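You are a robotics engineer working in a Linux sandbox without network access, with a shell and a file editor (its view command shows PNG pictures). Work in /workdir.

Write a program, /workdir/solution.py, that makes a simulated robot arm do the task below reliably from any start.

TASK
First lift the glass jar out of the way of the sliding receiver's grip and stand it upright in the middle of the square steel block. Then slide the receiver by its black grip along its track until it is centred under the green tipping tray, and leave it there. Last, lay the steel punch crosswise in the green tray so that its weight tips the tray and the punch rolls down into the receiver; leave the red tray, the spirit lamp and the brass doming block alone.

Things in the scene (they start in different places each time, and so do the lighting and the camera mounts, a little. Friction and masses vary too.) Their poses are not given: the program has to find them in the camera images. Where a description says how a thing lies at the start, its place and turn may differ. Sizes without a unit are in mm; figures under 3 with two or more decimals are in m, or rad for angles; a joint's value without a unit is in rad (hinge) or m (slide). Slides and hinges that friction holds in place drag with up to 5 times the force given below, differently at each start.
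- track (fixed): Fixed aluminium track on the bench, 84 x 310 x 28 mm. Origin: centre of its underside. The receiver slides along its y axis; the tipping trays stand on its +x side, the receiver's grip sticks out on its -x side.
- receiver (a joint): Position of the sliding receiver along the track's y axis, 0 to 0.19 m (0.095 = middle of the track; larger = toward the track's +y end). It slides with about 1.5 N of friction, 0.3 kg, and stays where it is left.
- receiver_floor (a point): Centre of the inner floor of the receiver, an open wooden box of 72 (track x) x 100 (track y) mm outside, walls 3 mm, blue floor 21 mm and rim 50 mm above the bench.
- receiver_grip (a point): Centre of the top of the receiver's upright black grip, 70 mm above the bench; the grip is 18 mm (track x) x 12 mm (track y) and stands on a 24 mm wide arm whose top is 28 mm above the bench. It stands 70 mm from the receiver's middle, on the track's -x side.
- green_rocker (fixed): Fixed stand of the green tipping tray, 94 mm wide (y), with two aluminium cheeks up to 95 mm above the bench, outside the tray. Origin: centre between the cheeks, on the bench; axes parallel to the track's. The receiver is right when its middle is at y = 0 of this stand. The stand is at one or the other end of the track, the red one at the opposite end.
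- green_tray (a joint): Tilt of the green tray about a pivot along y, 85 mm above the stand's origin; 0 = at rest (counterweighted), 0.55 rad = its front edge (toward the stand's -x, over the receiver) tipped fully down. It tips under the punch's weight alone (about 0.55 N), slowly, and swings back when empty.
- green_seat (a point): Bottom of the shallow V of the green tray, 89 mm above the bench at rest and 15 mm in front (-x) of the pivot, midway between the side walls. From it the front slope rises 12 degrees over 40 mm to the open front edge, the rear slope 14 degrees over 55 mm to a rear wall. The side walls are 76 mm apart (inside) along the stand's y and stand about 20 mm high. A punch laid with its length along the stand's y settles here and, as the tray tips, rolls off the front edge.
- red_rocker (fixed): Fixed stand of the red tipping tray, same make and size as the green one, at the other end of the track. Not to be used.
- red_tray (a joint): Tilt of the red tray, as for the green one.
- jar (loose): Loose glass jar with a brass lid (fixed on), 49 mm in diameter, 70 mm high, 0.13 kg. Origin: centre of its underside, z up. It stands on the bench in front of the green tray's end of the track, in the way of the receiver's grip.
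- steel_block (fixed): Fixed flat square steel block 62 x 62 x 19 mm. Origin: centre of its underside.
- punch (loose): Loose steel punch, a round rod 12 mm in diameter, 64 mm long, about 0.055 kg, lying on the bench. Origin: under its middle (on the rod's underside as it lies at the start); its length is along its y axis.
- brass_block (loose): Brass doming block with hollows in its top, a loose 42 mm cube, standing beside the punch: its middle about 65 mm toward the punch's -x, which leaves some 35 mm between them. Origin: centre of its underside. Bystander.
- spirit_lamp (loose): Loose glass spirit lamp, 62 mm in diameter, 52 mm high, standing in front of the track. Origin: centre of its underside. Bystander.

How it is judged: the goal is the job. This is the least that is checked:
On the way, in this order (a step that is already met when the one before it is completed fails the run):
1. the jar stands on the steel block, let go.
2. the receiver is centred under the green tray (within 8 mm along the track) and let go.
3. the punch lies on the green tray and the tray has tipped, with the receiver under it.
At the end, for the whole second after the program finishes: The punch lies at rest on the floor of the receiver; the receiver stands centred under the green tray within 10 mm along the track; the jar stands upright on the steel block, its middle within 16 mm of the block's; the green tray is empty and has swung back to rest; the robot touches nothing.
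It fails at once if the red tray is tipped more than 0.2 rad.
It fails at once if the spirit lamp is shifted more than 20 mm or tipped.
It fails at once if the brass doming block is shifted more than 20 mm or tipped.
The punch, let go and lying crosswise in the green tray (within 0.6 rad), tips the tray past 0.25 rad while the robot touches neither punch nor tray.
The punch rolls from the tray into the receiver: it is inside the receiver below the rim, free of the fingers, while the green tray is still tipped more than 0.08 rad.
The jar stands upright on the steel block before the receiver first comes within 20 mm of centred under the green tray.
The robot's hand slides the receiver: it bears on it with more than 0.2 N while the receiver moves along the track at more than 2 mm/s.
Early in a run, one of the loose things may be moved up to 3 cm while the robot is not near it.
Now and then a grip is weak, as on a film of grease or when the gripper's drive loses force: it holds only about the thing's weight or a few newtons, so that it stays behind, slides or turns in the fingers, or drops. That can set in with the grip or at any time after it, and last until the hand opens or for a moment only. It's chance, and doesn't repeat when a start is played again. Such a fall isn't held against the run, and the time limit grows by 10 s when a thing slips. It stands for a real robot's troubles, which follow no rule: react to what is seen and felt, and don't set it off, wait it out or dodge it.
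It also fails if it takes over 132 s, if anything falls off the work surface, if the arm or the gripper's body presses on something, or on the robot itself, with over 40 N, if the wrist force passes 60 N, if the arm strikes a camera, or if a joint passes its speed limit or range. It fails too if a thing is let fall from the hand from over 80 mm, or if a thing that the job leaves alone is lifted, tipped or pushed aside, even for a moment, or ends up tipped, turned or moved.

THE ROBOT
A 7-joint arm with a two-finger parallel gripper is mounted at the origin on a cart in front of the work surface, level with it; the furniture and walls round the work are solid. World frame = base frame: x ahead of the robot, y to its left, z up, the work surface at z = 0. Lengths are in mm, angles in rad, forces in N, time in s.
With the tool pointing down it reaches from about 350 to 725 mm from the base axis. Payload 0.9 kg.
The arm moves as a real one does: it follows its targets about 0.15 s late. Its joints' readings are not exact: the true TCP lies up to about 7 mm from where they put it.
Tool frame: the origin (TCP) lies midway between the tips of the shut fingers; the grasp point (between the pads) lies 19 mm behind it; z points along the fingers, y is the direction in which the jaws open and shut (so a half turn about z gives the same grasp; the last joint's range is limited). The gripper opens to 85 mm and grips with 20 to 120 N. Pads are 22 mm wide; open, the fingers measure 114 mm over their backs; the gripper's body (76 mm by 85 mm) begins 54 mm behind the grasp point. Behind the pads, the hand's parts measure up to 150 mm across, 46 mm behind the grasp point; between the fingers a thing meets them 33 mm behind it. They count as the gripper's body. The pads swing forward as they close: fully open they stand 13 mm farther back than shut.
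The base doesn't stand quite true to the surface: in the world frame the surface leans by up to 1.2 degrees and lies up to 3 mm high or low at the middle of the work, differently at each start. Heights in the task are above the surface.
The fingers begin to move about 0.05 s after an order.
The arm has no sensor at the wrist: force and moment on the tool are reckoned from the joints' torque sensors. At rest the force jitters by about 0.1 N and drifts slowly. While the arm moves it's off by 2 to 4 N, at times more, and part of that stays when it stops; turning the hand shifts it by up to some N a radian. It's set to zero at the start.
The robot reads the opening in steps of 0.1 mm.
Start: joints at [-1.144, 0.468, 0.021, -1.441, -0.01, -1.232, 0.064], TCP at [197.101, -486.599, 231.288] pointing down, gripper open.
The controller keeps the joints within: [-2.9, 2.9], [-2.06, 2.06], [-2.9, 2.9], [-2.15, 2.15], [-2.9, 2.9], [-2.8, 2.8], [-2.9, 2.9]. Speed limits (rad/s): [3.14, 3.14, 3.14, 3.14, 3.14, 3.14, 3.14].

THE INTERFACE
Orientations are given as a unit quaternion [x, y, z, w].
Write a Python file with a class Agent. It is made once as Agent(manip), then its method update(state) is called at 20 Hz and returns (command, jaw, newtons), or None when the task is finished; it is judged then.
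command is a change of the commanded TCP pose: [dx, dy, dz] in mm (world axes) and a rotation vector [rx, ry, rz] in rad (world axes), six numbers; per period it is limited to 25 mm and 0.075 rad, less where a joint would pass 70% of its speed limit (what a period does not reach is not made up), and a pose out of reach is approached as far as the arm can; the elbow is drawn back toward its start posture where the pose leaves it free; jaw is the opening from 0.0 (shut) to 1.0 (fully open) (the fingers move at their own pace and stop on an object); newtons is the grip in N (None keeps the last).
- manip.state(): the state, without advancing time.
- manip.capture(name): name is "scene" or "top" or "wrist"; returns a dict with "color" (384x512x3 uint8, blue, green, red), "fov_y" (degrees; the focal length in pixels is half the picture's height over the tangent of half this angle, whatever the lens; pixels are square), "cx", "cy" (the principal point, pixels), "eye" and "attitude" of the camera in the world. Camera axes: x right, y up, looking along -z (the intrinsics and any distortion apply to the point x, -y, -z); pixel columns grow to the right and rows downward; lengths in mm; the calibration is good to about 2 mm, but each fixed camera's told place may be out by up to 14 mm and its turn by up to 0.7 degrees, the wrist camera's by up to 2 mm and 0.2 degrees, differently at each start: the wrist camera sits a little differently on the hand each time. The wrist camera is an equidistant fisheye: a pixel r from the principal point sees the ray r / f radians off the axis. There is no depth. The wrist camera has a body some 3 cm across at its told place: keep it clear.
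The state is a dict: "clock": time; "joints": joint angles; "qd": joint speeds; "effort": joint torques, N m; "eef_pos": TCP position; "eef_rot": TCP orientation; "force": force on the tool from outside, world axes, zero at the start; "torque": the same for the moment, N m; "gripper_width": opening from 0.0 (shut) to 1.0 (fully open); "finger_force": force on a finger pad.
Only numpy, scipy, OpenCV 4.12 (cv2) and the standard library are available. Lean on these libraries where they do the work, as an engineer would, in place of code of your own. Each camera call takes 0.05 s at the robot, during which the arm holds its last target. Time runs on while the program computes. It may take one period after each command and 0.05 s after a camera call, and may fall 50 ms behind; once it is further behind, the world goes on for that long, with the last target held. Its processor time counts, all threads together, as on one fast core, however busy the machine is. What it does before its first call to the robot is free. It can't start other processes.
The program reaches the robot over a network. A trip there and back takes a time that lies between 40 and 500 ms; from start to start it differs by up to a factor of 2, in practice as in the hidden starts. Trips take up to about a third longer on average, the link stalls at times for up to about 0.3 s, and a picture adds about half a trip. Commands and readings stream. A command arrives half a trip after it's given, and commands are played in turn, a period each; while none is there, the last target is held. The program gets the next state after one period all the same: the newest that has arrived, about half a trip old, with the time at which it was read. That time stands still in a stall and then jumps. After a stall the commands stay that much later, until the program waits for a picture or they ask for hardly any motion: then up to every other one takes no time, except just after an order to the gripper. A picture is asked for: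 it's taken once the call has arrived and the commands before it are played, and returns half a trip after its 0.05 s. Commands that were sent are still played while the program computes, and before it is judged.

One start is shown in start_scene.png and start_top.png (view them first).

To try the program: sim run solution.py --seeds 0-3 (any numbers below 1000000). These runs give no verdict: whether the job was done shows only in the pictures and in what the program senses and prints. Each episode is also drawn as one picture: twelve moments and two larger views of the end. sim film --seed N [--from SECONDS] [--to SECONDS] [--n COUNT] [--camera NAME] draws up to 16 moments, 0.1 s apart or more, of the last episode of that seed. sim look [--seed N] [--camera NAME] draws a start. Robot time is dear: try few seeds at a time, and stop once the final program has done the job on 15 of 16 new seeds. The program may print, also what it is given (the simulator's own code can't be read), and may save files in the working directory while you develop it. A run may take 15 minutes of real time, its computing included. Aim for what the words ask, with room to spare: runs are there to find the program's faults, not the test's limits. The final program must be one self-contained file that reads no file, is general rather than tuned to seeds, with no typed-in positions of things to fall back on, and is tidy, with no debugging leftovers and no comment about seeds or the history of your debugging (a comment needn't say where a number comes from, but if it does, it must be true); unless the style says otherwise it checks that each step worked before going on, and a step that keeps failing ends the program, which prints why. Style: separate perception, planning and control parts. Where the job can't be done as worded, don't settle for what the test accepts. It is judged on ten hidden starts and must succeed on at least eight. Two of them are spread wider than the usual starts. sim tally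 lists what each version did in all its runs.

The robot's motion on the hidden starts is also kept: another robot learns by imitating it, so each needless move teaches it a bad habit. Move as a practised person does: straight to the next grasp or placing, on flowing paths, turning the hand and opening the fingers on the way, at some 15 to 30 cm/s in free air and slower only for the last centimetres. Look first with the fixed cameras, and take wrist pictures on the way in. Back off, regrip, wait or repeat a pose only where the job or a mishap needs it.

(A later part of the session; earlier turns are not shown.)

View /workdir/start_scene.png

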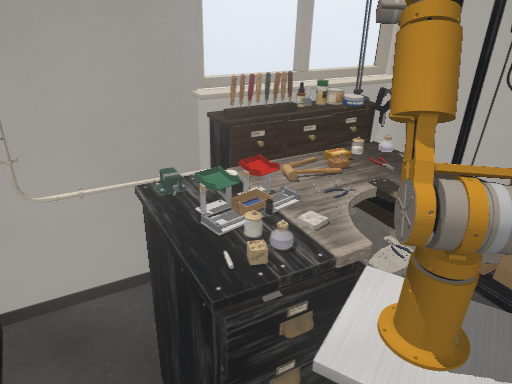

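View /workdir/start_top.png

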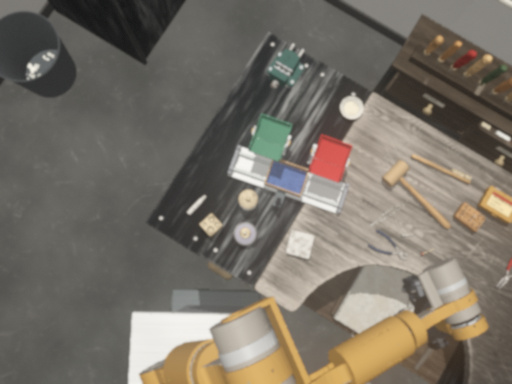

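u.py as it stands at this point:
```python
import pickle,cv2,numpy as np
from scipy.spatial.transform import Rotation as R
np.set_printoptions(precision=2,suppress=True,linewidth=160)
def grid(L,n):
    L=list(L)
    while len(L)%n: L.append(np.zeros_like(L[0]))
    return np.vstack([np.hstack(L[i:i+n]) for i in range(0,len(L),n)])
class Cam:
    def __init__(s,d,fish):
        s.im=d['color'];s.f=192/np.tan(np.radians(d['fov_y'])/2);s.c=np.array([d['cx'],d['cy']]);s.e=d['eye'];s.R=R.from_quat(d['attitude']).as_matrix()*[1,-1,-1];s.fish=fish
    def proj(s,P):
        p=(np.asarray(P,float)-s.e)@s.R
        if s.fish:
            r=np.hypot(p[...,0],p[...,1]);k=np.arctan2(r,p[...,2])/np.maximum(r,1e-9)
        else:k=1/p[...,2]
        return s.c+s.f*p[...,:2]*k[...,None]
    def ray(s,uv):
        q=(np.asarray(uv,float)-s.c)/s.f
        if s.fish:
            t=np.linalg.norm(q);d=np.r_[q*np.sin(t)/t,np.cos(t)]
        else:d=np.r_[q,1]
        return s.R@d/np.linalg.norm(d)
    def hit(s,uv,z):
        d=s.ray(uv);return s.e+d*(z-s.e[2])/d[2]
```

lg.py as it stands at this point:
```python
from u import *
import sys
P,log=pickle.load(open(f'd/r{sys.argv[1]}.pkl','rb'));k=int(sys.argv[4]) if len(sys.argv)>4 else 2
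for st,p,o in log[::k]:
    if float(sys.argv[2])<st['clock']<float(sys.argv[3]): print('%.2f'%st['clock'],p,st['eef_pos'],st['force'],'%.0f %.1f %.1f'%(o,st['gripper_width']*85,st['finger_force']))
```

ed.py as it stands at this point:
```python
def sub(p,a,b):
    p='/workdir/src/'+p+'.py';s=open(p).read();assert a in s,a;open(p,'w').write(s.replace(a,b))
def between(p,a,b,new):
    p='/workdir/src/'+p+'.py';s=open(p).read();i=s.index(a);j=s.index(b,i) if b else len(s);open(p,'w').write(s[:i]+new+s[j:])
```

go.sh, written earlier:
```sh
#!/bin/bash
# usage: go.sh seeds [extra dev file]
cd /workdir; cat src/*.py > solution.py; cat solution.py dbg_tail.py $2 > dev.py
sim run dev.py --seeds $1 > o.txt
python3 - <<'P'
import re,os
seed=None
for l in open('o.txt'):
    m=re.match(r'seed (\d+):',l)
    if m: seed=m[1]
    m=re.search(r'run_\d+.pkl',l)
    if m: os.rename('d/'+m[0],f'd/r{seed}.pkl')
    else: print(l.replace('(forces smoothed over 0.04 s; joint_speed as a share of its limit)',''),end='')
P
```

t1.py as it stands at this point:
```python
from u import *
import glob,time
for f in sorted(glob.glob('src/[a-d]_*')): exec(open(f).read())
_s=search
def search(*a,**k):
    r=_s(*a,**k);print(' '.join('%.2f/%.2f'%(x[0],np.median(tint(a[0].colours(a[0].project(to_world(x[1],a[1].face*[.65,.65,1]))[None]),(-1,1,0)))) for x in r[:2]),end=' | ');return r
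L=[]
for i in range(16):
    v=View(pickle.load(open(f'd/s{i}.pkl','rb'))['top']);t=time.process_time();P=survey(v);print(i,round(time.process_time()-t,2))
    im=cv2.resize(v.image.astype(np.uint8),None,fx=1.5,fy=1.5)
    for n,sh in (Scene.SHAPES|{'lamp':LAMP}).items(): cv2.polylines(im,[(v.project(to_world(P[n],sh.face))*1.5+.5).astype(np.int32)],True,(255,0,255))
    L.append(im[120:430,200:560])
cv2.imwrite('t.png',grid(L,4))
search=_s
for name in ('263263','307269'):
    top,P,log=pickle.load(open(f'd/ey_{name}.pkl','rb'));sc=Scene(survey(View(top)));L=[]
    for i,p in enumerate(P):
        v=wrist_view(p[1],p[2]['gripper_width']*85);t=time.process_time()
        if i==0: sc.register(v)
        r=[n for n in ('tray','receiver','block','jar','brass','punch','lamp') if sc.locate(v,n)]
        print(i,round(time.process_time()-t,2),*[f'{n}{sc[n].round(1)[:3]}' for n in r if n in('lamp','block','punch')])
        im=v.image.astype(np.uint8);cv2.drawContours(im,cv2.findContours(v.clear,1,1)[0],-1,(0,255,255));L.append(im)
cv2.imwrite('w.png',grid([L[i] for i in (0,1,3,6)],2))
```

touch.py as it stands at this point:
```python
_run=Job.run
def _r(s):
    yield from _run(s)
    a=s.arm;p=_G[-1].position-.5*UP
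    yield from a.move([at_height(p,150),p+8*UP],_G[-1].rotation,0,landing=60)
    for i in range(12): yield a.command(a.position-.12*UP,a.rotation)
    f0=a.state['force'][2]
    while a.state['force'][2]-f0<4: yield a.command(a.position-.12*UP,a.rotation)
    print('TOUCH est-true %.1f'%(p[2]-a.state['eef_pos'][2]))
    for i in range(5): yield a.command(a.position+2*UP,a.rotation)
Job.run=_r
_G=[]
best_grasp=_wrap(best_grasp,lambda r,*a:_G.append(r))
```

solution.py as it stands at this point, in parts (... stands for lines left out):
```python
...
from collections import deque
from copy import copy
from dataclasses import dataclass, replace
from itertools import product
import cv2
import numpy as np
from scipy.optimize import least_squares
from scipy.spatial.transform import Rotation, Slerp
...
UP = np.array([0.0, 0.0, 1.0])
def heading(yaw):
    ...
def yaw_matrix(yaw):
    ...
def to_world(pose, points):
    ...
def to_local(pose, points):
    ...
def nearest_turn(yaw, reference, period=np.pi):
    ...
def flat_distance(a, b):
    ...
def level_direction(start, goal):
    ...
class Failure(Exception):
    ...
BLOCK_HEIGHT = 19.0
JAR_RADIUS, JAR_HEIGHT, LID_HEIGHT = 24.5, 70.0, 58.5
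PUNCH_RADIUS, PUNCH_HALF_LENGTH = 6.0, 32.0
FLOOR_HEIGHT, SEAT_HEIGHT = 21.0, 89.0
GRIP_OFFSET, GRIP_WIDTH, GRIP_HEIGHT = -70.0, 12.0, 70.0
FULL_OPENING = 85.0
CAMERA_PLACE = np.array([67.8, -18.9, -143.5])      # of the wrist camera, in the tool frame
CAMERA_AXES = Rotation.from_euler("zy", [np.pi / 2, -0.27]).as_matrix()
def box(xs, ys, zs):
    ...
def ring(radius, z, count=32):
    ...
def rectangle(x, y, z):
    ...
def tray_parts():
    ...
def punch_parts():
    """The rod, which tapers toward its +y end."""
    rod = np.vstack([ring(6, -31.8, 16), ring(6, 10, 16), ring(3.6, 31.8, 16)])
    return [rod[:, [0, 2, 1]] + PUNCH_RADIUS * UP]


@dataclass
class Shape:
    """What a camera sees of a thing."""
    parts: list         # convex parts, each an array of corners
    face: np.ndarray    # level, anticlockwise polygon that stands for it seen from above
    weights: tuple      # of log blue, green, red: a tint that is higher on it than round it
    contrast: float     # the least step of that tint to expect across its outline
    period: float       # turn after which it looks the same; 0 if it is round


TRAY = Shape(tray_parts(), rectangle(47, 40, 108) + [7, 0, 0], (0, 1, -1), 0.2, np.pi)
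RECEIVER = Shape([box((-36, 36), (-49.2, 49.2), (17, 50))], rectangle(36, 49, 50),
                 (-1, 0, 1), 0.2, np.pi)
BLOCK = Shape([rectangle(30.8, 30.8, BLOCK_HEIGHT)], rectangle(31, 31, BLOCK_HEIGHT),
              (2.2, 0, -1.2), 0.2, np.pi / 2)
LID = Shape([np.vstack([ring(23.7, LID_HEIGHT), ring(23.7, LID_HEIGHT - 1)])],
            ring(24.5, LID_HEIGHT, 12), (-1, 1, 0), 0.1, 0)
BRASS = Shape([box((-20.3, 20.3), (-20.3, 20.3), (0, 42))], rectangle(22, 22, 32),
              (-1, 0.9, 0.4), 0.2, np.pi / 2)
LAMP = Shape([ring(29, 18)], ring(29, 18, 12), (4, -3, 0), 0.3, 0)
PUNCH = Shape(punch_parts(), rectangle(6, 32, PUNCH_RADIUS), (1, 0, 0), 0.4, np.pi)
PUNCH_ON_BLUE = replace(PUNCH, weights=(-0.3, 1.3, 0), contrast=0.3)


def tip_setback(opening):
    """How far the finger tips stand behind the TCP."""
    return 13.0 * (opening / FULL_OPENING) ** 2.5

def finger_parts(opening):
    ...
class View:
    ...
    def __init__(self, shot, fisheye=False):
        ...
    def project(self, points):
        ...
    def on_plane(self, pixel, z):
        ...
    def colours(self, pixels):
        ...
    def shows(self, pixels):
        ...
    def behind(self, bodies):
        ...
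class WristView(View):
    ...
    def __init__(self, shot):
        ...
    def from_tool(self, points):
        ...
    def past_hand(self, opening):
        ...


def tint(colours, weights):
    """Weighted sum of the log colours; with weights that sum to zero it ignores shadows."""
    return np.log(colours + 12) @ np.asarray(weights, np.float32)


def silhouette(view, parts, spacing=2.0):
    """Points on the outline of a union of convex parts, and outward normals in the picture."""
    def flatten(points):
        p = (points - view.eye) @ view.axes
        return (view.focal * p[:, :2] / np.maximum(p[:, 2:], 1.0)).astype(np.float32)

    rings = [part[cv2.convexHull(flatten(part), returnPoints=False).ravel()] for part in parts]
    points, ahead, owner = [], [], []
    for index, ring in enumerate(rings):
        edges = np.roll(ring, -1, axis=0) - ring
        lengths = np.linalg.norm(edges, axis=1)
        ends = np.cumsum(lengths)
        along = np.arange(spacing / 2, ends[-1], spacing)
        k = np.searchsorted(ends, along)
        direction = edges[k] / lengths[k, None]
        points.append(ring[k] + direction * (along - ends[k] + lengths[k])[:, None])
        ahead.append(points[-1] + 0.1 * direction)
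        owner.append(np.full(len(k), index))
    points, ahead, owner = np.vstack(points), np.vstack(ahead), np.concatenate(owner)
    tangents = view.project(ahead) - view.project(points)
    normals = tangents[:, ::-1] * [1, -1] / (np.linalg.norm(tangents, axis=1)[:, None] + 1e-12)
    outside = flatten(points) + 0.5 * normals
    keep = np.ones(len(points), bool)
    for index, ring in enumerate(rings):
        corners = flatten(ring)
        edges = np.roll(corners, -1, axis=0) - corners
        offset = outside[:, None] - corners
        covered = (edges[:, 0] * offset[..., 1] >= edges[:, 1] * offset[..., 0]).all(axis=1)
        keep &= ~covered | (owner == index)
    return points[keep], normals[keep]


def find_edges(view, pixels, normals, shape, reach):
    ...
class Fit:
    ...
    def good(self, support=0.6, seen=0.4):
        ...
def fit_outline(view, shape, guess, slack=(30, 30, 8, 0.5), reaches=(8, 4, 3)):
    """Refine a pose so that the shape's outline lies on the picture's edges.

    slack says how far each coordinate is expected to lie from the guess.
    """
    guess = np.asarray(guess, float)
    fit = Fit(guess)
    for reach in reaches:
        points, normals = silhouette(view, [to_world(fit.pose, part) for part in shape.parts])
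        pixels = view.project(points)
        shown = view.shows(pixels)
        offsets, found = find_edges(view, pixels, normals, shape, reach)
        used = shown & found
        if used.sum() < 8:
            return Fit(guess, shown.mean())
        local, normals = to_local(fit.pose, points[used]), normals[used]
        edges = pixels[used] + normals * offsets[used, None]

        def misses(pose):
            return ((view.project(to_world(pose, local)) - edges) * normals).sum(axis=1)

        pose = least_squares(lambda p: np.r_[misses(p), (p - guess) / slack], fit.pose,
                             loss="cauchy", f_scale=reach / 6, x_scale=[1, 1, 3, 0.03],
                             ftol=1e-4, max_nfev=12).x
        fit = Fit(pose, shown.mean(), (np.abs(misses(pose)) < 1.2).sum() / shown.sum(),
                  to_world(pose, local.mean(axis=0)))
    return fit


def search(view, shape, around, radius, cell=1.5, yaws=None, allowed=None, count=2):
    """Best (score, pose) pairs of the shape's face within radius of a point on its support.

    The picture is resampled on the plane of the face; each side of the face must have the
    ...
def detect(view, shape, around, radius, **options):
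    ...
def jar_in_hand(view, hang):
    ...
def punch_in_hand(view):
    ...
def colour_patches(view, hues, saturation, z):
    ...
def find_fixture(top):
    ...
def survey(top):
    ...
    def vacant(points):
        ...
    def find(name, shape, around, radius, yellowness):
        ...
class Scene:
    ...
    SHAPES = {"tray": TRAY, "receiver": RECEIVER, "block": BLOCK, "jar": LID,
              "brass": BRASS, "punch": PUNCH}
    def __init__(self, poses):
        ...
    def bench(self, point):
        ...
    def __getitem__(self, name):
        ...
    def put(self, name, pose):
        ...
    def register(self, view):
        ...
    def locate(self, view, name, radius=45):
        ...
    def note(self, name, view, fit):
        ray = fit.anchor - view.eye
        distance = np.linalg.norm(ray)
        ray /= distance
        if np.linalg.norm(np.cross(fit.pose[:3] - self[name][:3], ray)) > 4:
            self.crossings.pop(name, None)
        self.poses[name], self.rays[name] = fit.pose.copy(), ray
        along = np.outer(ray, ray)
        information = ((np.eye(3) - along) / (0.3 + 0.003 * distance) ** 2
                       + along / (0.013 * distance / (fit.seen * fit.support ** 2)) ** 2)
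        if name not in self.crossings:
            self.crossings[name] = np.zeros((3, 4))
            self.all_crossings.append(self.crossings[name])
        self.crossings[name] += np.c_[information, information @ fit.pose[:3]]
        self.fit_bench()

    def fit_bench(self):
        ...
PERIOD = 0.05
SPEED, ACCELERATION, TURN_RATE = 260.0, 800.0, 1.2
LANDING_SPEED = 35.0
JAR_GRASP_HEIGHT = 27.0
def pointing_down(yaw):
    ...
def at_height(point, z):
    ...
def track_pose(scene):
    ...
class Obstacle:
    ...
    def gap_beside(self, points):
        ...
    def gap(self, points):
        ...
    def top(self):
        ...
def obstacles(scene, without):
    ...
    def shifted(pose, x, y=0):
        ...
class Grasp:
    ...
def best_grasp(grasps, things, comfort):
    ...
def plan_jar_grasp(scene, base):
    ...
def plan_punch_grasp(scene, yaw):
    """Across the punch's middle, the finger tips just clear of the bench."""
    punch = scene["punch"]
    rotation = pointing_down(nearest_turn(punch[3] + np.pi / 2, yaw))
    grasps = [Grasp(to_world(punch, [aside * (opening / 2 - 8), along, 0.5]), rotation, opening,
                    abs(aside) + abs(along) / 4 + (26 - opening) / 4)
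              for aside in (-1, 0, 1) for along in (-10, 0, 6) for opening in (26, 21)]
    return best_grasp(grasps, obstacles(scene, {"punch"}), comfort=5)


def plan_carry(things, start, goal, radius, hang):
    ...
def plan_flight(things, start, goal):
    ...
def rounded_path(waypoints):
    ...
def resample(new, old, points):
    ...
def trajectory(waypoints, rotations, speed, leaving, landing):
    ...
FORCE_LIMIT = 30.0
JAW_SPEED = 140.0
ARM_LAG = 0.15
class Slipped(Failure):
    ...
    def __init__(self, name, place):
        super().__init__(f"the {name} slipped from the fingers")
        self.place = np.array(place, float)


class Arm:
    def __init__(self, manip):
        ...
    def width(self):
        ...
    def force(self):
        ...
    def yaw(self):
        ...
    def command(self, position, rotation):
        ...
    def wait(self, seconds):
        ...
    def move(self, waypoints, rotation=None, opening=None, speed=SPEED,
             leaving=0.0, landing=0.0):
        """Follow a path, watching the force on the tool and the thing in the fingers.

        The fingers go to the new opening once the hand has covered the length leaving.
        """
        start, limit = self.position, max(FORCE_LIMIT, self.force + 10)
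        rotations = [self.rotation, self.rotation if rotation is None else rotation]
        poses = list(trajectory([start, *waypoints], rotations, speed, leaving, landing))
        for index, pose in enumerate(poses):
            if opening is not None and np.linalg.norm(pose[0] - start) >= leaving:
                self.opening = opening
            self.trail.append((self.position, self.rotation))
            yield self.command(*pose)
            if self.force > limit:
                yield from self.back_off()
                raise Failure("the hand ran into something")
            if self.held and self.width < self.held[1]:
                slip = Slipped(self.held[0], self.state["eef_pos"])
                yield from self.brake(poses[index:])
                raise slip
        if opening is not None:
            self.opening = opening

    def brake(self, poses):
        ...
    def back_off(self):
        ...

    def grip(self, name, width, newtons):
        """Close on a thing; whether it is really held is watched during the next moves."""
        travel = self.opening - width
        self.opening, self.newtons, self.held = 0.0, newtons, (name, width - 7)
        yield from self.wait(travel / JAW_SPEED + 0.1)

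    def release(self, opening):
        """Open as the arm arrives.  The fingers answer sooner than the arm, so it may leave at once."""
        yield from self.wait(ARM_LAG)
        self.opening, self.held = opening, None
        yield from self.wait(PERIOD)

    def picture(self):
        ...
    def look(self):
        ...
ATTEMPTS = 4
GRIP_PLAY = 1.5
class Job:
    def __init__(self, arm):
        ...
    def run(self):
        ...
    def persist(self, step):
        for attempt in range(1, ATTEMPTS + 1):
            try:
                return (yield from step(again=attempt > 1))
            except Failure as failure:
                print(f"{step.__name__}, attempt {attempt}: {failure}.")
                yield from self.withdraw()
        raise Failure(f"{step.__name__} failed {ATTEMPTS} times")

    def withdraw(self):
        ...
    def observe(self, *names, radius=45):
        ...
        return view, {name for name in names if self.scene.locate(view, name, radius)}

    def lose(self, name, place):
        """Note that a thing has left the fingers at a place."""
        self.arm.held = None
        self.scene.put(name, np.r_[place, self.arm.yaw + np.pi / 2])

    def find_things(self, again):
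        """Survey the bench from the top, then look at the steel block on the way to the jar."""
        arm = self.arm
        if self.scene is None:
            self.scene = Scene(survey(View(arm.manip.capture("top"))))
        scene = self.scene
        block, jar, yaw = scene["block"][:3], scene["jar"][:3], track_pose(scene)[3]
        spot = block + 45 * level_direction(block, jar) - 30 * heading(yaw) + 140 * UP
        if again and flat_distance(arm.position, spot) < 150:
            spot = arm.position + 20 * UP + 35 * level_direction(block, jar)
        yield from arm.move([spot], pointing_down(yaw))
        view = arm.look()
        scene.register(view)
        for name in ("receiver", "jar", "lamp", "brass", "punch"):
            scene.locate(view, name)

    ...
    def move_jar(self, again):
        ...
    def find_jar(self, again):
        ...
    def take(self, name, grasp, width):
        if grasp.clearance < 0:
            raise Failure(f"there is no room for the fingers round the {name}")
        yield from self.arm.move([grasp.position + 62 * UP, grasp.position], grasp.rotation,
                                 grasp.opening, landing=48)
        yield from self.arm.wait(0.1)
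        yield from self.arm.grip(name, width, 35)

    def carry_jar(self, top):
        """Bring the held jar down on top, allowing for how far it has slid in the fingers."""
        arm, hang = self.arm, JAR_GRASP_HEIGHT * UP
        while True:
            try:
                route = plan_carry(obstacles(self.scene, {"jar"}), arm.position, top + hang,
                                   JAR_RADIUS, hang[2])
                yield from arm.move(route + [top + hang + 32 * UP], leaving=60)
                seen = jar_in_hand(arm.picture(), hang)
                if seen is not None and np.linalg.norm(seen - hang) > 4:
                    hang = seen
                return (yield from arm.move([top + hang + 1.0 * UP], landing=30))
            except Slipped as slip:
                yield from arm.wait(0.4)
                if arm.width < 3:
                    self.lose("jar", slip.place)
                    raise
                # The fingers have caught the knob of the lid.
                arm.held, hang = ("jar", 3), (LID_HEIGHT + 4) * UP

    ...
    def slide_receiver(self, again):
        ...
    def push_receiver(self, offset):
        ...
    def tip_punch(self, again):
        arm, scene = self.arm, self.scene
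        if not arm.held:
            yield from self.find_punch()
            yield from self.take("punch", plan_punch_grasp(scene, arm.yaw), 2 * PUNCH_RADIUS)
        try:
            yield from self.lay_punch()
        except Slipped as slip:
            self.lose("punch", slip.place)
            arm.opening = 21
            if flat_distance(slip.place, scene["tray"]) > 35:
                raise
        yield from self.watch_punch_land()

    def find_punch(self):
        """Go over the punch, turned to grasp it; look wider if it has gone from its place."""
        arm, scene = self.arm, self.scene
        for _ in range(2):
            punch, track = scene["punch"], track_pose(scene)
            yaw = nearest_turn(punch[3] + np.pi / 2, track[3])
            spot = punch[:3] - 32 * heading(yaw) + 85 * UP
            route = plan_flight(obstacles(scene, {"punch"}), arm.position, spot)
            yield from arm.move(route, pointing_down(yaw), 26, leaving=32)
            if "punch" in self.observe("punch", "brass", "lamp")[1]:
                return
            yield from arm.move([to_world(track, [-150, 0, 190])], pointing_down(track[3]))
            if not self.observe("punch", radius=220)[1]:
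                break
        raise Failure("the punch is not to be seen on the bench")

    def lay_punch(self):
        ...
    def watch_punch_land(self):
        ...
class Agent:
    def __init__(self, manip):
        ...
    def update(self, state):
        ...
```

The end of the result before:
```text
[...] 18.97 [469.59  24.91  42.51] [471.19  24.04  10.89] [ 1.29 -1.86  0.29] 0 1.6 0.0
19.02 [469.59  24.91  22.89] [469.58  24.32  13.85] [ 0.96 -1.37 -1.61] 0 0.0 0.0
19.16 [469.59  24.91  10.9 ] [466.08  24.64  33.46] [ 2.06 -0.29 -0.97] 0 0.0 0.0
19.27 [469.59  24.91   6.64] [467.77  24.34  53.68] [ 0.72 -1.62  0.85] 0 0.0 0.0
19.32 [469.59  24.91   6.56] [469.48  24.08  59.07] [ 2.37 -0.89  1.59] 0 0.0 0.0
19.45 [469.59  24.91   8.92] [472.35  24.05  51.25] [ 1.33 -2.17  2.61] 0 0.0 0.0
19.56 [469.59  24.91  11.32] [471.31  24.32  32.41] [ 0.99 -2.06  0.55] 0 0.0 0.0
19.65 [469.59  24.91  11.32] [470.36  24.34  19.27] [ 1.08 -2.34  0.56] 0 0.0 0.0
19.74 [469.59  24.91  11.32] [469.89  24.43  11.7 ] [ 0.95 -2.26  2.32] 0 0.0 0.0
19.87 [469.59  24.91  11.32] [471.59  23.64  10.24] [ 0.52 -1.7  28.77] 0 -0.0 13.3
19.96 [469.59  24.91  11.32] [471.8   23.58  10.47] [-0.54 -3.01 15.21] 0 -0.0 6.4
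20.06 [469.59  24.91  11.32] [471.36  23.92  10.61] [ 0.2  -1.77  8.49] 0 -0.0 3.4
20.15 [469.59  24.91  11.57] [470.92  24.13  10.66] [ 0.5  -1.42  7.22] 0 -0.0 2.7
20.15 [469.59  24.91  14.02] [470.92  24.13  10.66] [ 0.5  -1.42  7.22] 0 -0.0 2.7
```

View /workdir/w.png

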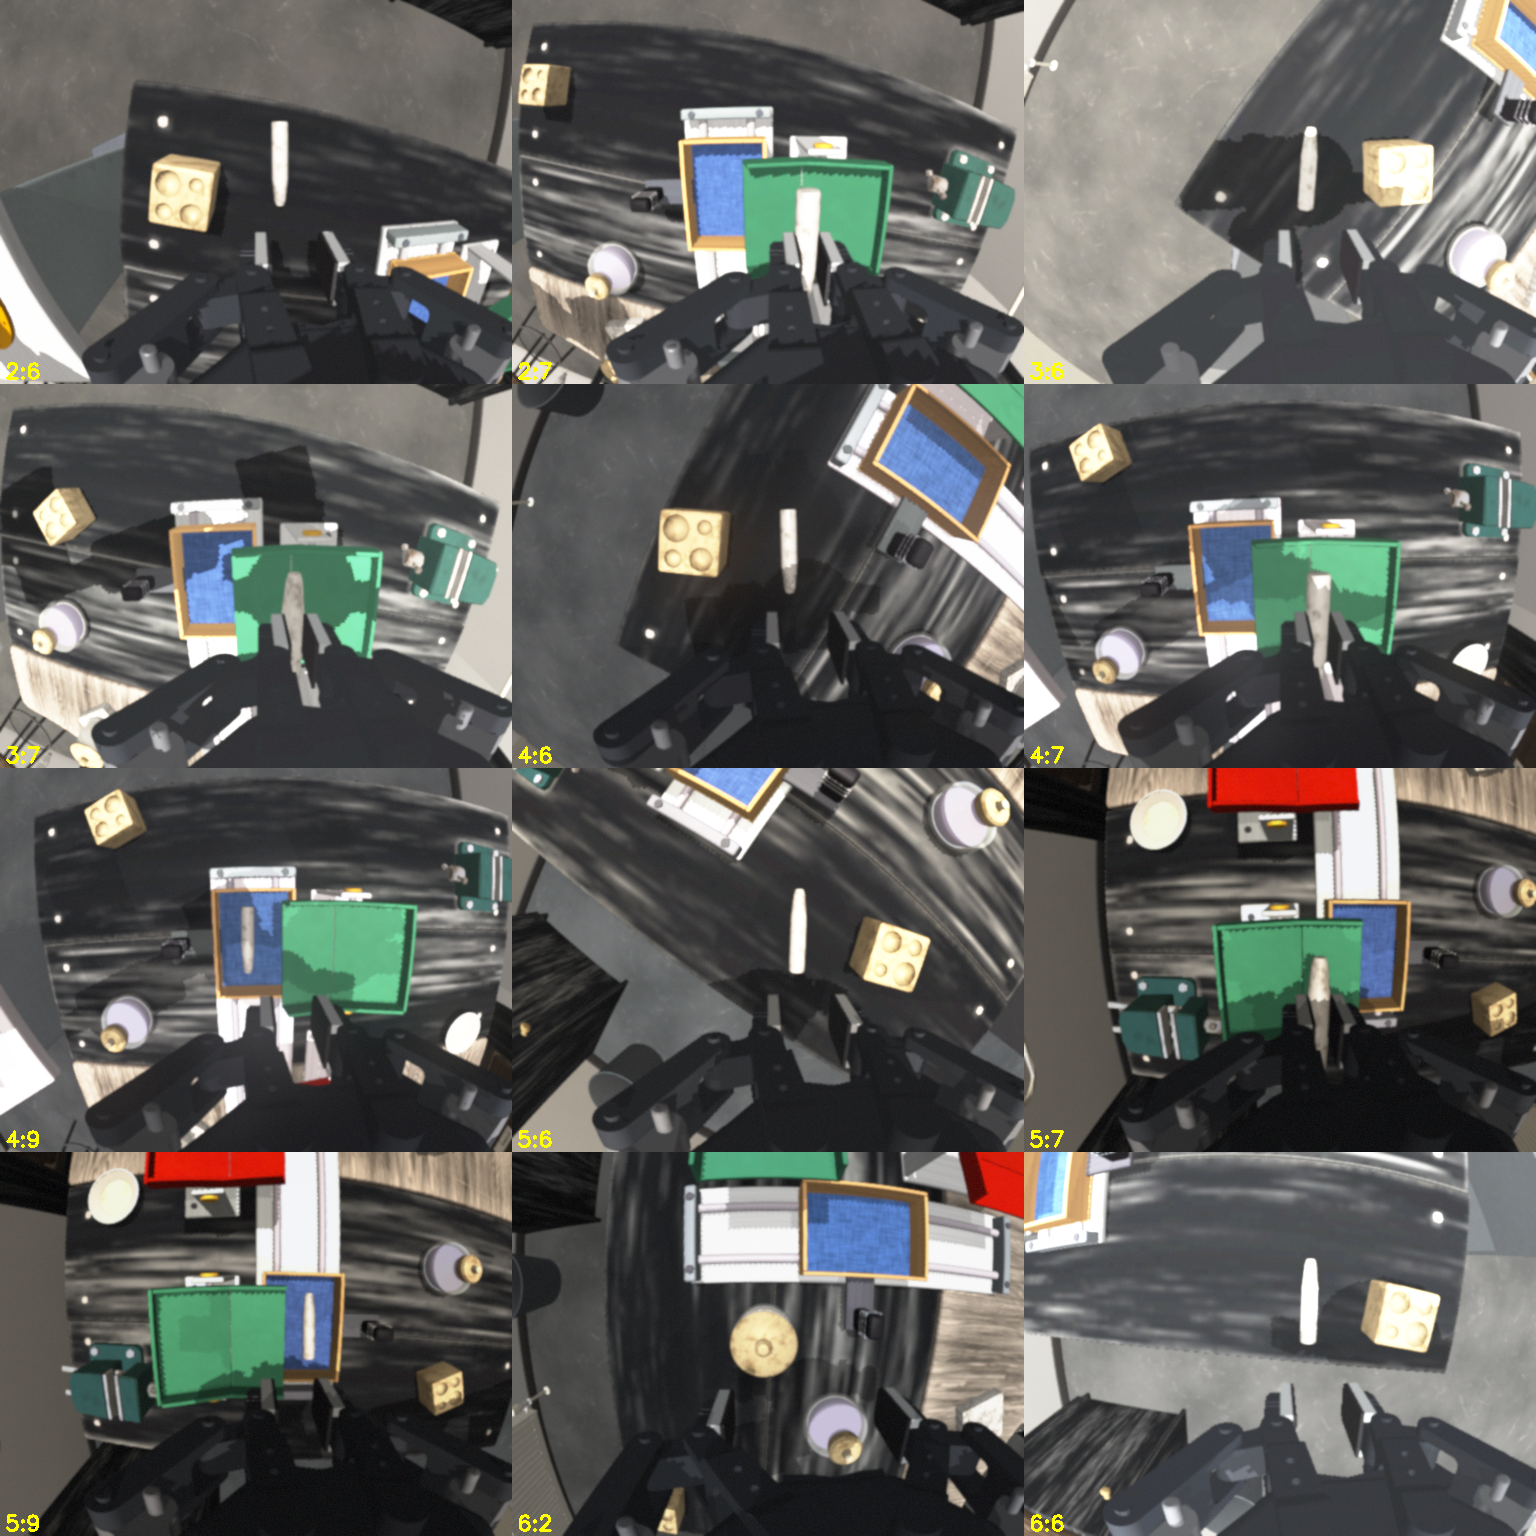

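```bash
cd /workdir; cat > t2.py <<'E'
from u import *
import glob
for f in sorted(glob.glob('src/[a-d]_*')): exec(open(f).read())
def fit2(v,sh,pose):
    x=np.r_[pose,0]
    for reach in (3,3):
        pts,n=silhouette(v,[to_world(x[:4],q) for q in sh.parts],1.);px=v.project(pts);o,f=find_edges(v,px,n,sh,reach);f&=v.shows(px)
        loc=to_local(x[:4],pts[f]);e=(px+n*o[:,None])[f];n=n[f]
        x=least_squares(lambda p:((v.project(to_world(p[:4],loc))-e)*n).sum(1)+p[4],x,loss='cauchy',f_scale=.7).x
    return x
L=[]
for s in (0,14,1,2,3,4,5,6):
    if s in(0,14):
        top,P,log=pickle.load(open('d/ey_%s.pkl'%('307269' if s==0 else '263263'),'rb'));shot=P[3][0];first=P[0][0];true=1.45 if s==0 else -4.3
    else:
        P,log=pickle.load(open(f'd/r{s}.pkl','rb'));shot=P[8 if s==1 else 6][1];first=P[1][1];true=log[-6][0]['eef_pos'][2] if s in(2,3,5) else np.nan
        if s==4: true=min(l[0]['eef_pos'][2] for l in log if l[0]['clock']<25)
    v=WristView(shot).past_hand(26);c=np.r_[v.on_plane((282,165),0),0]
    f=detect(v,PUNCH,c,20);b=detect(v,BRASS,c,90);x=fit2(v,PUNCH,f.pose)
    print(s,'true %.1f  punch %.1f  punch+bloom %.1f (%.2f) brass %.1f'%(true,f.pose[2],x[2],x[4],b.pose[2]))
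    im=first['color'];L.append(cv2.resize(np.hstack([im[230:290,170:220],im[230:290,368:428]]),None,fx=7,fy=7,interpolation=cv2.INTER_CUBIC))
cv2.imwrite('z.png',grid(L,2))
E
python3 t2.py; python3 lg.py 4 17 19.5; python3 lg.py 4 42 47 5
```

View /workdir/z.png

```text
0 true 1.4  punch 3.3  punch+bloom 0.9 (0.25) brass 3.1
14 true -4.3  punch -3.4  punch+bloom -4.8 (0.09) brass -1.8
1 true nan  punch -3.1  punch+bloom -2.5 (-0.06) brass -2.0
2 true -1.5  punch -1.1  punch+bloom 0.5 (-0.13) brass 1.4
3 true -5.2  punch -0.9  punch+bloom -4.4 (0.32) brass -1.6
4 true -1.1  punch -3.8  punch+bloom -0.2 (-0.31) brass -2.1
5 true -3.1  punch -2.0  punch+bloom -0.5 (-0.13) brass -2.1
6 true nan  punch 14.2  punch+bloom 0.2 (0.77) brass 5.3
17.03 [454.58 -24.47   2.14] [429.53 -21.35  77.13] [ 1.78 -0.13  0.79] 26 26.0 0.0
17.11 [454.58 -24.47  -1.7 ] [437.18 -21.21  72.1 ] [1.54 0.35 1.79] 26 26.0 0.0
17.22 [454.58 -24.47  -2.5 ] [447.59 -21.49  59.55] [ 4.56 -1.8   1.7 ] 26 26.0 0.0
17.32 [454.58 -24.47  -2.5 ] [452.71 -21.75  43.25] [3.3  0.59 1.68] 26 26.0 0.0
17.42 [454.58 -24.47  -2.5 ] [455.33 -23.05  27.83] [ 4.05 -0.89  0.65] 0 26.0 0.0
17.53 [454.58 -24.47  -2.5 ] [456.91 -24.58  14.5 ] [3.81 1.46 1.  ] 0 26.0 0.0
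17.65 [454.58 -24.47  -0.99] [455.91 -25.09   5.33] [4.5  0.36 1.37] 0 26.0 0.0
17.74 [454.58 -24.47   7.  ] [455.36 -24.96   1.09] [4.67 0.1  0.32] 0 26.0 0.0
17.85 [454.58 -24.47  23.01] [455.13 -24.86  -0.9 ] [4.3  0.43 1.28] 0 26.0 0.0
17.94 [454.58 -24.47  45.84] [455.26 -24.24  -0.95] [ 3.44  4.35 27.53] 0 17.9 13.4
18.03 [454.58 -24.47  23.01] [455.45 -24.19  -0.76] [ 3.65  3.31 22.58] 0 10.4 36.1
18.14 [454.58 -24.47   7.  ] [455.44 -24.15  -0.71] [ 5.34  2.38 15.61] 0 10.4 34.7
18.24 [454.58 -24.47  -0.99] [455.29 -24.13  -0.54] [7.39 0.21 1.66] 0 10.3 34.6
18.34 [454.58 -24.47  -2.5 ] [451.17 -24.74   3.87] [ 5.78 -1.63 -2.7 ] 0 10.3 34.1
18.44 [454.58 -24.47  -2.5 ] [451.4  -24.97  18.05] [ 3.72 -0.25 -1.59] 0 10.3 34.1
18.55 [454.58 -24.47  -2.5 ] [454.51 -25.04  32.19] [ 3.9  -1.36  1.11] 0 10.3 34.1
18.65 [454.58 -24.47  -2.5 ] [457.18 -24.83  26.42] [ 2.6  -0.72  1.35] 0 10.3 34.1
18.73 [454.58 -24.47  -2.5 ] [456.95 -24.68  14.71] [3.48 0.37 0.81] 0 10.3 34.1
18.82 [454.58 -24.47  -2.5 ] [454.73 -24.69   4.14] [ 3.33  0.69 -0.44] 0 10.3 34.1
18.94 [454.58 -24.47  -2.5 ] [454.24 -24.8   -0.74] [-0.16  1.21 19.73] 0 10.3 43.4
19.05 [454.58 -24.47  -0.99] [454.24 -24.8   -0.72] [ 0.21  0.83 16.51] 0 10.3 42.1
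19.15 [454.58 -24.47   7.01] [454.24 -24.8   -0.72] [ 0.28  0.99 16.75] 0 10.3 42.3
19.24 [454.58 -24.47  23.01] [454.23 -24.79  -0.72] [ 0.88  1.06 16.96] 0 10.3 42.6
19.35 [454.58 -24.47  46.32] [454.22 -24.79  -0.73] [ 1.73  1.04 17.52] 0 10.3 42.9
19.42 [454.58 -24.47  71.74] [454.21 -24.8   -0.73] [ 2.21  1.03 17.75] 0 10.3 43.1
42.08 [463.33 -93.99 125.36] [430.22 -79.15 153.12] [1.06 0.98 1.36] 26 26.0 0.0
42.39 [475.44 -99.5  114.83] [445.4  -86.09 140.2 ] [2.37 0.45 0.54] 26 26.0 0.0
42.65 [ 490.94 -106.55  101.35] [457.24 -91.57 129.87] [ 3.81 -1.15  1.33] 26 26.0 0.0
43.62 [ 492.69 -107.34  101.33] [ 492.6  -107.76  100.47] [4.59 2.02 0.52] 26 26.0 0.0
43.85 [ 492.69 -107.34  110.  ] [ 492.71 -107.77  100.44] [4.59 2.18 0.13] 26 26.0 0.0
44.08 [ 503.46 -101.84  119.55] [ 493.1  -108.05  100.77] [ 5.21  2.55 -0.55] 0 26.0 0.0
```

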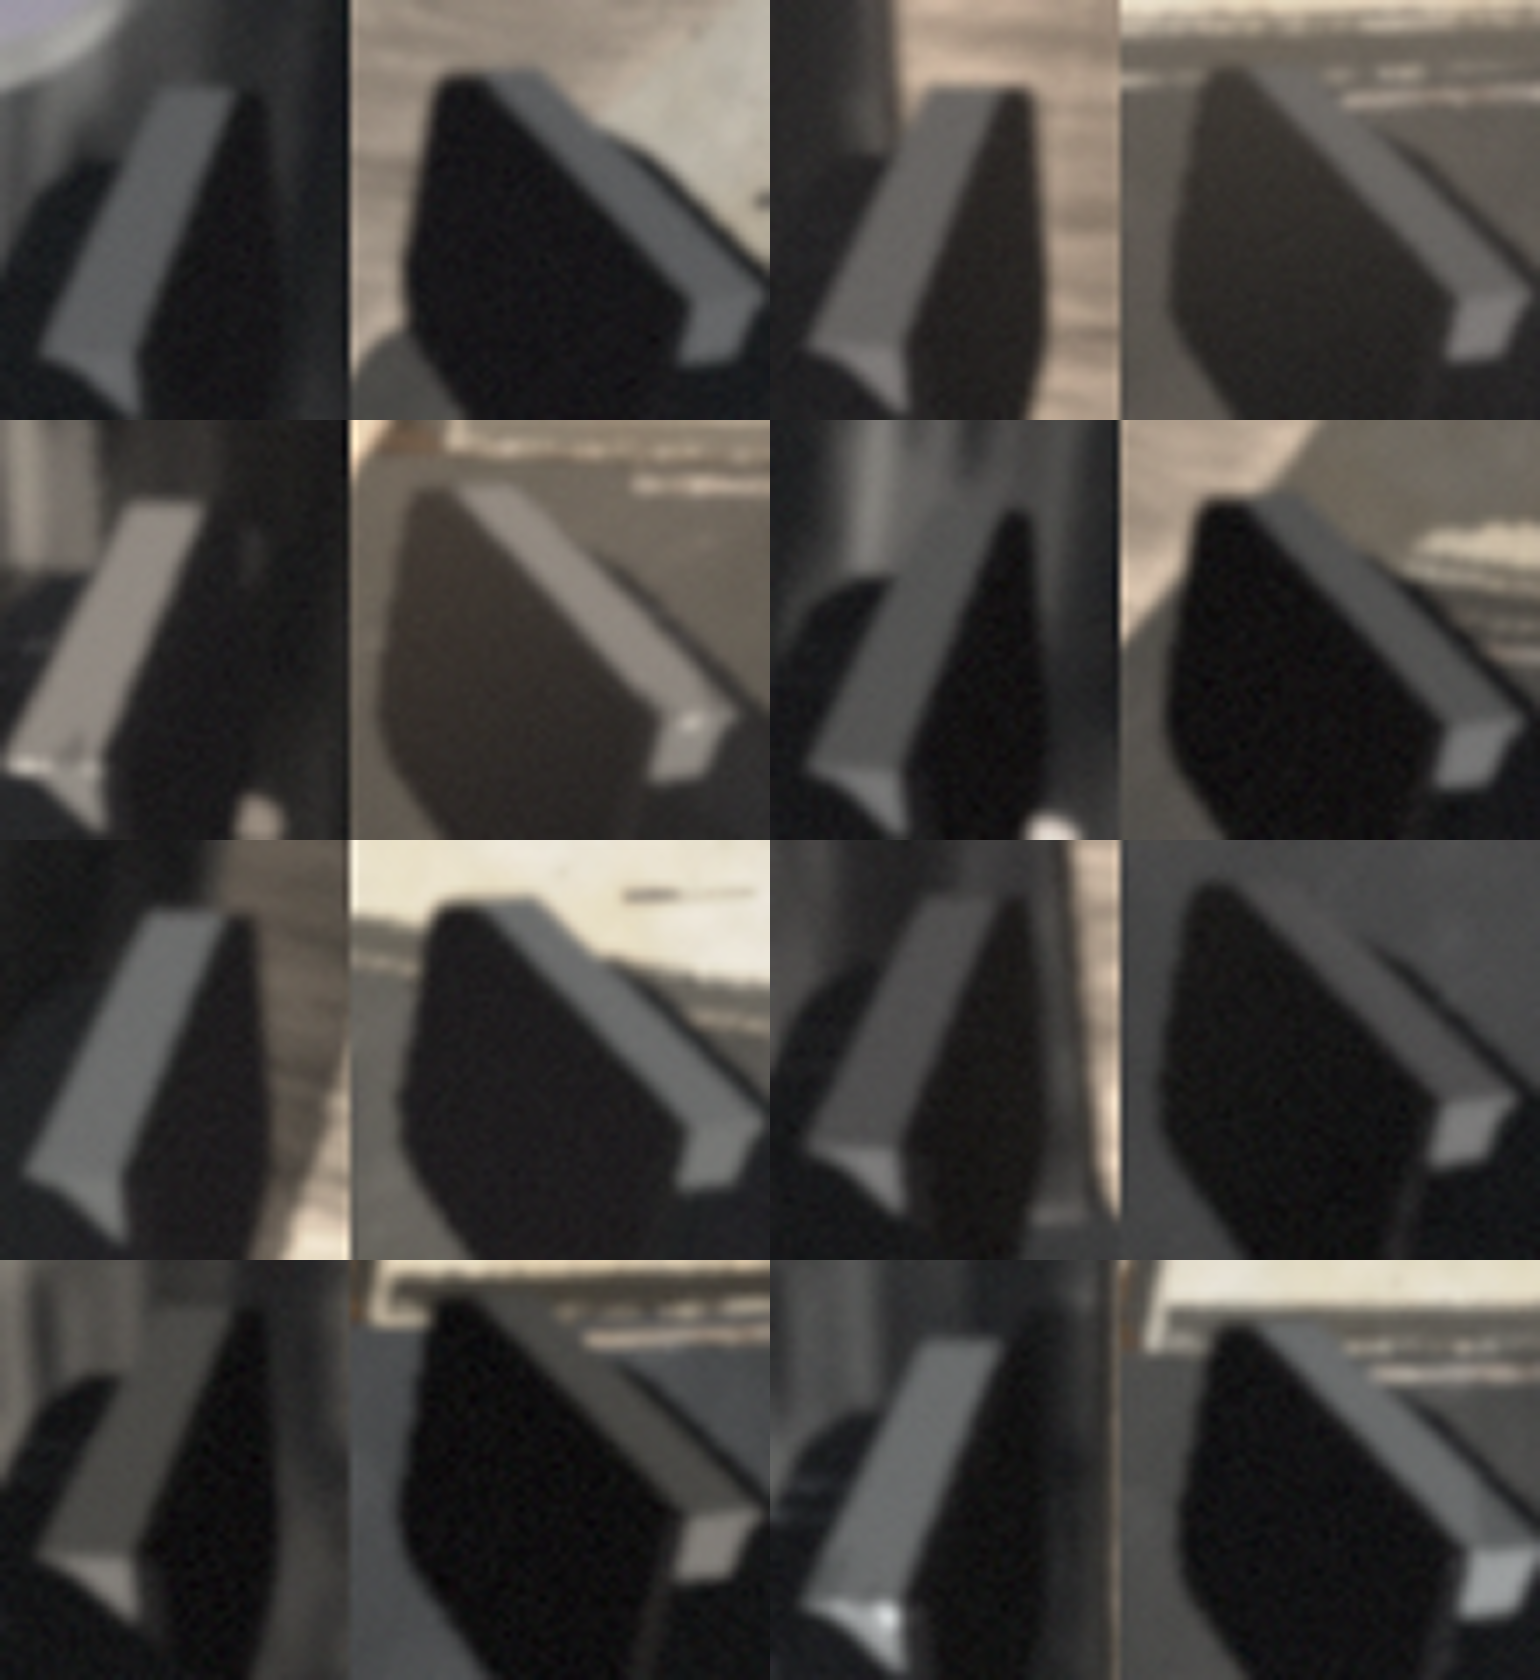

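```bash
cd /workdir; python3 - <<'E'
from ed import *
sub('b_shapes',"0 if it is round\n","0 if it is round\n    range_error: float = 0.016      # of its distance as judged from its size, as a share\n    bloom: float = 0.001            # pixels by which exposure is taken to move its outline\n")
sub('b_shapes',"(1, 0, 0), 0.4, np.pi)","(1, 0, 0), 0.4, np.pi,\n              range_error=0.005, bloom=2.0)")
sub('b_shapes',"ring(23.7, LID_HEIGHT), ring(23.7,","ring(23.4, LID_HEIGHT), ring(23.4,")
sub('b_shapes',"(-20.3, 20.3), (-20.3, 20.3)","(-20.5, 20.5), (-20.5, 20.5)")
sub('b_shapes',"weights=(-0.3, 1.3, 0), contrast=0.3","weights=(-1, 0, 1.3), contrast=0.3")
between('c_fit',"    guess = np.asarray(guess, float)\n    fit = Fit",None,'''    guess = np.asarray(guess, float)
    fit, bloom = Fit(guess), 0.0
    prior, slack = np.r_[guess, bloom], np.r_[slack, shape.bloom]
    spacing = min(2.0, np.ptp(shape.face[:, 0]) / 12)
    for reach in reaches:
        points, normals = silhouette(view, [to_world(fit.pose, part) for part in shape.parts], spacing)
        pixels = view.project(points)
        shown = view.shows(pixels)
        offsets, found = find_edges(view, pixels, normals, shape, reach)
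        used = shown & found
        if used.sum() < 8:
            return Fit(guess, shown.mean())
        local, normals = to_local(fit.pose, points[used]), normals[used]
        edges = pixels[used] + normals * offsets[used, None]

        def misses(x):
            return ((view.project(to_world(x[:4], local)) - edges) * normals).sum(axis=1) + x[4]

        best = least_squares(lambda x: np.r_[misses(x), (x - prior) / slack], np.r_[fit.pose, bloom],
                             loss="cauchy", f_scale=max(0.7, reach / 6), x_scale=[1, 1, 3, 0.03, 1],
                             ftol=1e-4, max_nfev=12).x
        pose, bloom = best[:4], best[4]
        fit = Fit(pose, shown.mean(), (np.abs(misses(best)) < 1.2).sum() / shown.sum(),
                  to_world(pose, local.mean(axis=0)))
    return fit


''')
sub('c_fit',"spacing=2.0):","spacing):")
sub('d_scene',"along / (0.013 * distance / (fit.seen * fit.support ** 2)) ** 2)","along / (range_error * distance) ** 2)")
sub('d_scene',"        along = np.outer(ray, ray)\n","        along = np.outer(ray, ray)\n        range_error = (self.SHAPES[name].range_error + 0.03 * (1 - fit.seen)) / (fit.support * ray[2]) ** 2\n")
between('f_control',"        start, limit = self.position","    def brake",'''        start, pressing = self.position, set()
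        rotations = [self.rotation, self.rotation if rotation is None else rotation]
        poses = list(trajectory([start, *waypoints], rotations, speed, leaving, landing))
        for index, pose in enumerate(poses):
            if opening is not None and np.linalg.norm(pose[0] - start) >= leaving:
                self.opening = opening
            self.trail.append((self.position, self.rotation))
            yield self.command(*pose)
            pressing = pressing | {self.state["clock"]} if self.force > FORCE_LIMIT else set()
            if len(pressing) > 3:
                yield from self.back_off()
                raise Failure("the hand ran into something")
            if self.held and self.width < self.held[1]:
                slip, self.held = Slipped(self.held[0], self.state["eef_pos"]), None
                yield from self.brake(poses[index:])
                raise slip
        if opening is not None:
            self.opening = opening

''')
sub('f_control',"        self.place = np","        self.name, self.place = name, np")
between('f_control',"        travel = self.opening - width","    def release",'''        self.newtons = newtons
        while self.opening > width - 3:
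            # Pads that meet a thing at full speed jolt the wrist.
            self.opening -= np.clip(self.opening - width - 4, 2, JAW_SPEED * PERIOD)
            yield from self.wait(PERIOD)
        self.opening, self.held = 0.0, (name, width - 7)
        yield from self.wait(PERIOD)

''')
sub('g_job','''                return (yield from step(again=attempt > 1))
            except Failure as failure:
                print(f"{step.__name__}, attempt {attempt}: {failure}.")
                yield from self.withdraw()
''','''                if attempt > 1:
                    yield from self.withdraw()
                return (yield from step(again=attempt > 1))
            except Failure as failure:
                print(f"{step.__name__}, attempt {attempt}: {failure}.")
                if isinstance(failure, Slipped):
                    self.scene.put(failure.name, np.r_[failure.place, self.arm.yaw + np.pi / 2])
''')
between('g_job',"    def lose(","    def find_things","")
sub('g_job','''            except Slipped as slip:
                yield from arm.wait(0.4)
                if arm.width < 3:
                    self.lose("jar", slip.place)
''','''            except Slipped:
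                yield from arm.wait(0.3)
                if arm.width < 3:
''')
sub('g_job','''            self.lose("punch", slip.place)\n''','')
sub('g_job',"seen - hang) > 4","seen - hang) > 5")
sub('g_job',"32 * heading(yaw) + 85 * UP","30 * heading(yaw) + 72 * UP")
sub('g_job',"grasp.position + 62 * UP, grasp.position","grasp.position + 58 * UP, grasp.position")
sub('g_job',"width, 35)","width, 30)")
sub('e_plan',"along, 0.5])","along, 1.2])")
s=open('dbg_tail.py').read()
s=s.replace("        return r\n\ndef _wrap","""        if r is None:
            F=np.array([np.linalg.norm(l[0]['force']) for l in s.log]);o=[]
            while F.max()>14:
                i=F.argmax();o.append((s.log[i][0]['clock'],F[i]));F[max(0,i-15):i+15]=0
            print('   forces',' '.join('%.1fs:%.0f'%x for x in sorted(o)))
        return r

def _wrap""")
open('dbg_tail.py','w').write(s)
E
cat > touch.py <<'E'
_run=Job.watch_punch_land
def _t(a,p,rot,n):
    yield from a.move([at_height(a.position,150),at_height(p,150),p+7*UP],rot,0,landing=60,leaving=1)
    for i in range(12): yield a.command(a.position-.12*UP,a.rotation)
    f0=a.state['force'][2]
    while a.state['force'][2]-f0<4: yield a.command(a.position-.12*UP,a.rotation)
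    print('TOUCH',n,'est-true %.1f'%(p[2]-a.state['eef_pos'][2]),a.state['clock'])
    for i in range(10): yield a.command(a.position+5*UP,a.rotation)
def _r(s):
    yield from _run(s)
    yield from _t(s.arm,to_world(s.scene['tray'],[20,0,95.9]),s.arm.rotation,'tray')
    yield from _t(s.arm,_G[-1].position-1.2*UP,_G[-1].rotation,'punch')
Job.watch_punch_land=_r
_G=[]
best_grasp=_wrap(best_grasp,lambda r,*a:_G.append(r))
E
./go.sh 3,4,6,7,8,9 touch.py
```

```text
seed 3: ran (42.16 s, 0.45 s of it while the program computed)
  peaks : {'wrist_N': 16.34, 'joint_speed': 0.4}
  printed:
        tray [ 619.01 -164.95   -0.08   -0.3 ] fitz -0.1 seen 0.34 sup 0.87 moved 10.0
       jar hang [-1.47  0.36 30.99]
       check [ 0.43  0.66 -4.67] sup 1.00 seen 1.00
       recv off -1.5 {'receiver', 'tray'}
       grasp cost 1.0 clear 5.5 open 26
    tip_punch, attempt 1: the punch slipped from the fingers.
       punch off 1.0
       check [-18.7    2.68  -3.71] sup 0.99 seen 1.00
       check [-18.11   2.94  -2.42] sup 0.99 seen 1.00
    TOUCH tray est-true 1.5 32.675
    TOUCH punch est-true 1.3 39.975
    Done: the jar stands on the block and the punch lies in the receiver.
       forces 40.4s:18
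seed 4: ran (39.4 s, 0.37 s of it while the program computed)
  peaks : {'wrist_N': 27.72, 'joint_speed': 0.4}
  printed:
       jar hang [-1.95  0.51 28.67]
       check [ 1.27 -1.02  2.62] sup 0.89 seen 1.00
       recv off 0.1 {'tray', 'receiver'}
       grasp cost 0.0 clear 4.1 open 26
       punch off 2.25
       check [-14.61   2.66  -2.1 ] sup 1.00 seen 1.00
       check [-8.44  2.36 -1.72] sup 1.00 seen 1.00
       check [-8.45  2.34 -1.71] sup 1.00 seen 1.00
    TOUCH tray est-true 1.7 30.0917
    TOUCH punch est-true 0.8 37.05
    Done: the jar stands on the block and the punch lies in the receiver.
       forces 6.8s:14 10.2s:31 37.5s:22
seed 6: ran (41.35 s, 0.46 s of it while the program computed)
  peaks : {'wrist_N': 19.38, 'joint_speed': 0.39}
  printed:
       jar hang [-0.73  0.61 28.92]
       check [ 0.37 -0.74  1.56] sup 0.85 seen 1.00
       recv off -0.1 {'tray', 'receiver'}
        punch [465.47  29.07   0.29   2.69] fitz 0.2 seen 1.00 sup 1.00 moved 13.2
        brass [408.12  62.75   1.02   0.96] fitz 3.2 seen 1.00 sup 0.98 moved 10.1
       grasp cost 1.0 clear 5.4 open 26
       punch off 0.0
       check [-9.41  1.77  4.42] sup 1.00 seen 1.00
       check [-7.62  0.78  3.69] sup 0.99 seen 1.00
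       check [-7.67  0.93  3.3 ] sup 0.99 seen 1.00
    TOUCH tray est-true 5.1 31.75
    TOUCH punch est-true 1.5 39.2167
    Done: the jar stands on the block and the punch lies in the receiver.
       forces 9.9s:22 18.9s:15 39.6s:14
seed 7: ran (36.73 s, 0.33 s of it while the program computed)
  peaks : {'wrist_N': 17.84, 'joint_speed': 0.31}
  printed:
       grasp cost 1.6 clear 11.6 open 72
       jar hang [-1.92  1.34 27.86]
       check [ 0.84 -1.53  0.29] sup 0.92 seen 1.00
       recv off -2.7 {'tray', 'receiver'}
       grasp cost 0.0 clear 4.7 open 26
       punch off 2.75
       check [-15.06   3.25  -0.58] sup 0.99 seen 1.00
       check [-10.85   2.83  -2.53] sup 1.00 seen 1.00
       check [-10.76   3.08  -1.07] sup 1.00 seen 1.00
    TOUCH tray est-true 2.0 27.8
    TOUCH punch est-true 1.3 34.65
    Done: the jar stands on the block and the punch lies in the receiver.
       forces 6.3s:19
seed 8: ran (40.82 s, 0.36 s of it while the program computed)
  peaks : {'wrist_N': 15.94, 'joint_speed': 0.3}
  printed:
       grasp cost 1.6 clear 11.6 open 72
       jar hang [-2.62  0.7  26.65]
       check [ 1.92 -0.39  2.93] sup 0.92 seen 1.00
       recv off -1.2 {'tray', 'receiver'}
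       grasp cost 1.0 clear 5.3 open 26
       punch off 2.5
       check [-8.87 -1.16 -3.26] sup 1.00 seen 1.00
       check [-6.57 -1.19 -3.86] sup 1.00 seen 1.00
       check [-6.57 -1.19 -3.86] sup 1.00 seen 1.00
    TOUCH tray est-true 3.4 31.1917
    TOUCH punch est-true 1.9 38.5667
    Done: the jar stands on the block and the punch lies in the receiver.
       forces 7.0s:17 39.0s:18
seed 9: ran (42.31 s, 0.51 s of it while the program computed)
  peaks : {'wrist_N': 18.03, 'joint_speed': 0.28}
  printed:
       jar hang [-0.46  0.99 28.97]
       check [ 0.15 -1.57  1.19] sup 0.73 seen 1.00
       recv off 0.2 {'tray', 'receiver'}
       grasp cost 1.0 clear 5.7 open 26
       punch off 2.25
       check [-39.9   21.05 -21.2 ] sup 0.85 seen 1.00
       check [-34.95  22.44   8.97] sup 0.72 seen 1.00
       check [-35.09  22.26   7.84] sup 0.73 seen 1.00
    TOUCH tray est-true 4.8 32.6833
    TOUCH punch est-true 1.9 40.0333
    Done: the jar stands on the block and the punch lies in the receiver.
       forces 40.5s:18
seed 3 drawn, picture: /workdir/pics/film_33_3.png
seed 4 drawn, picture: /workdir/pics/film_33_4.png
seed 6 drawn, picture: /workdir/pics/film_33_6.png
seed 7 drawn, picture: /workdir/pics/film_33_7.png
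seed 8 drawn, picture: /workdir/pics/film_33_8.png
seed 9 drawn, picture: /workdir/pics/film_33_9.png
6 run
```

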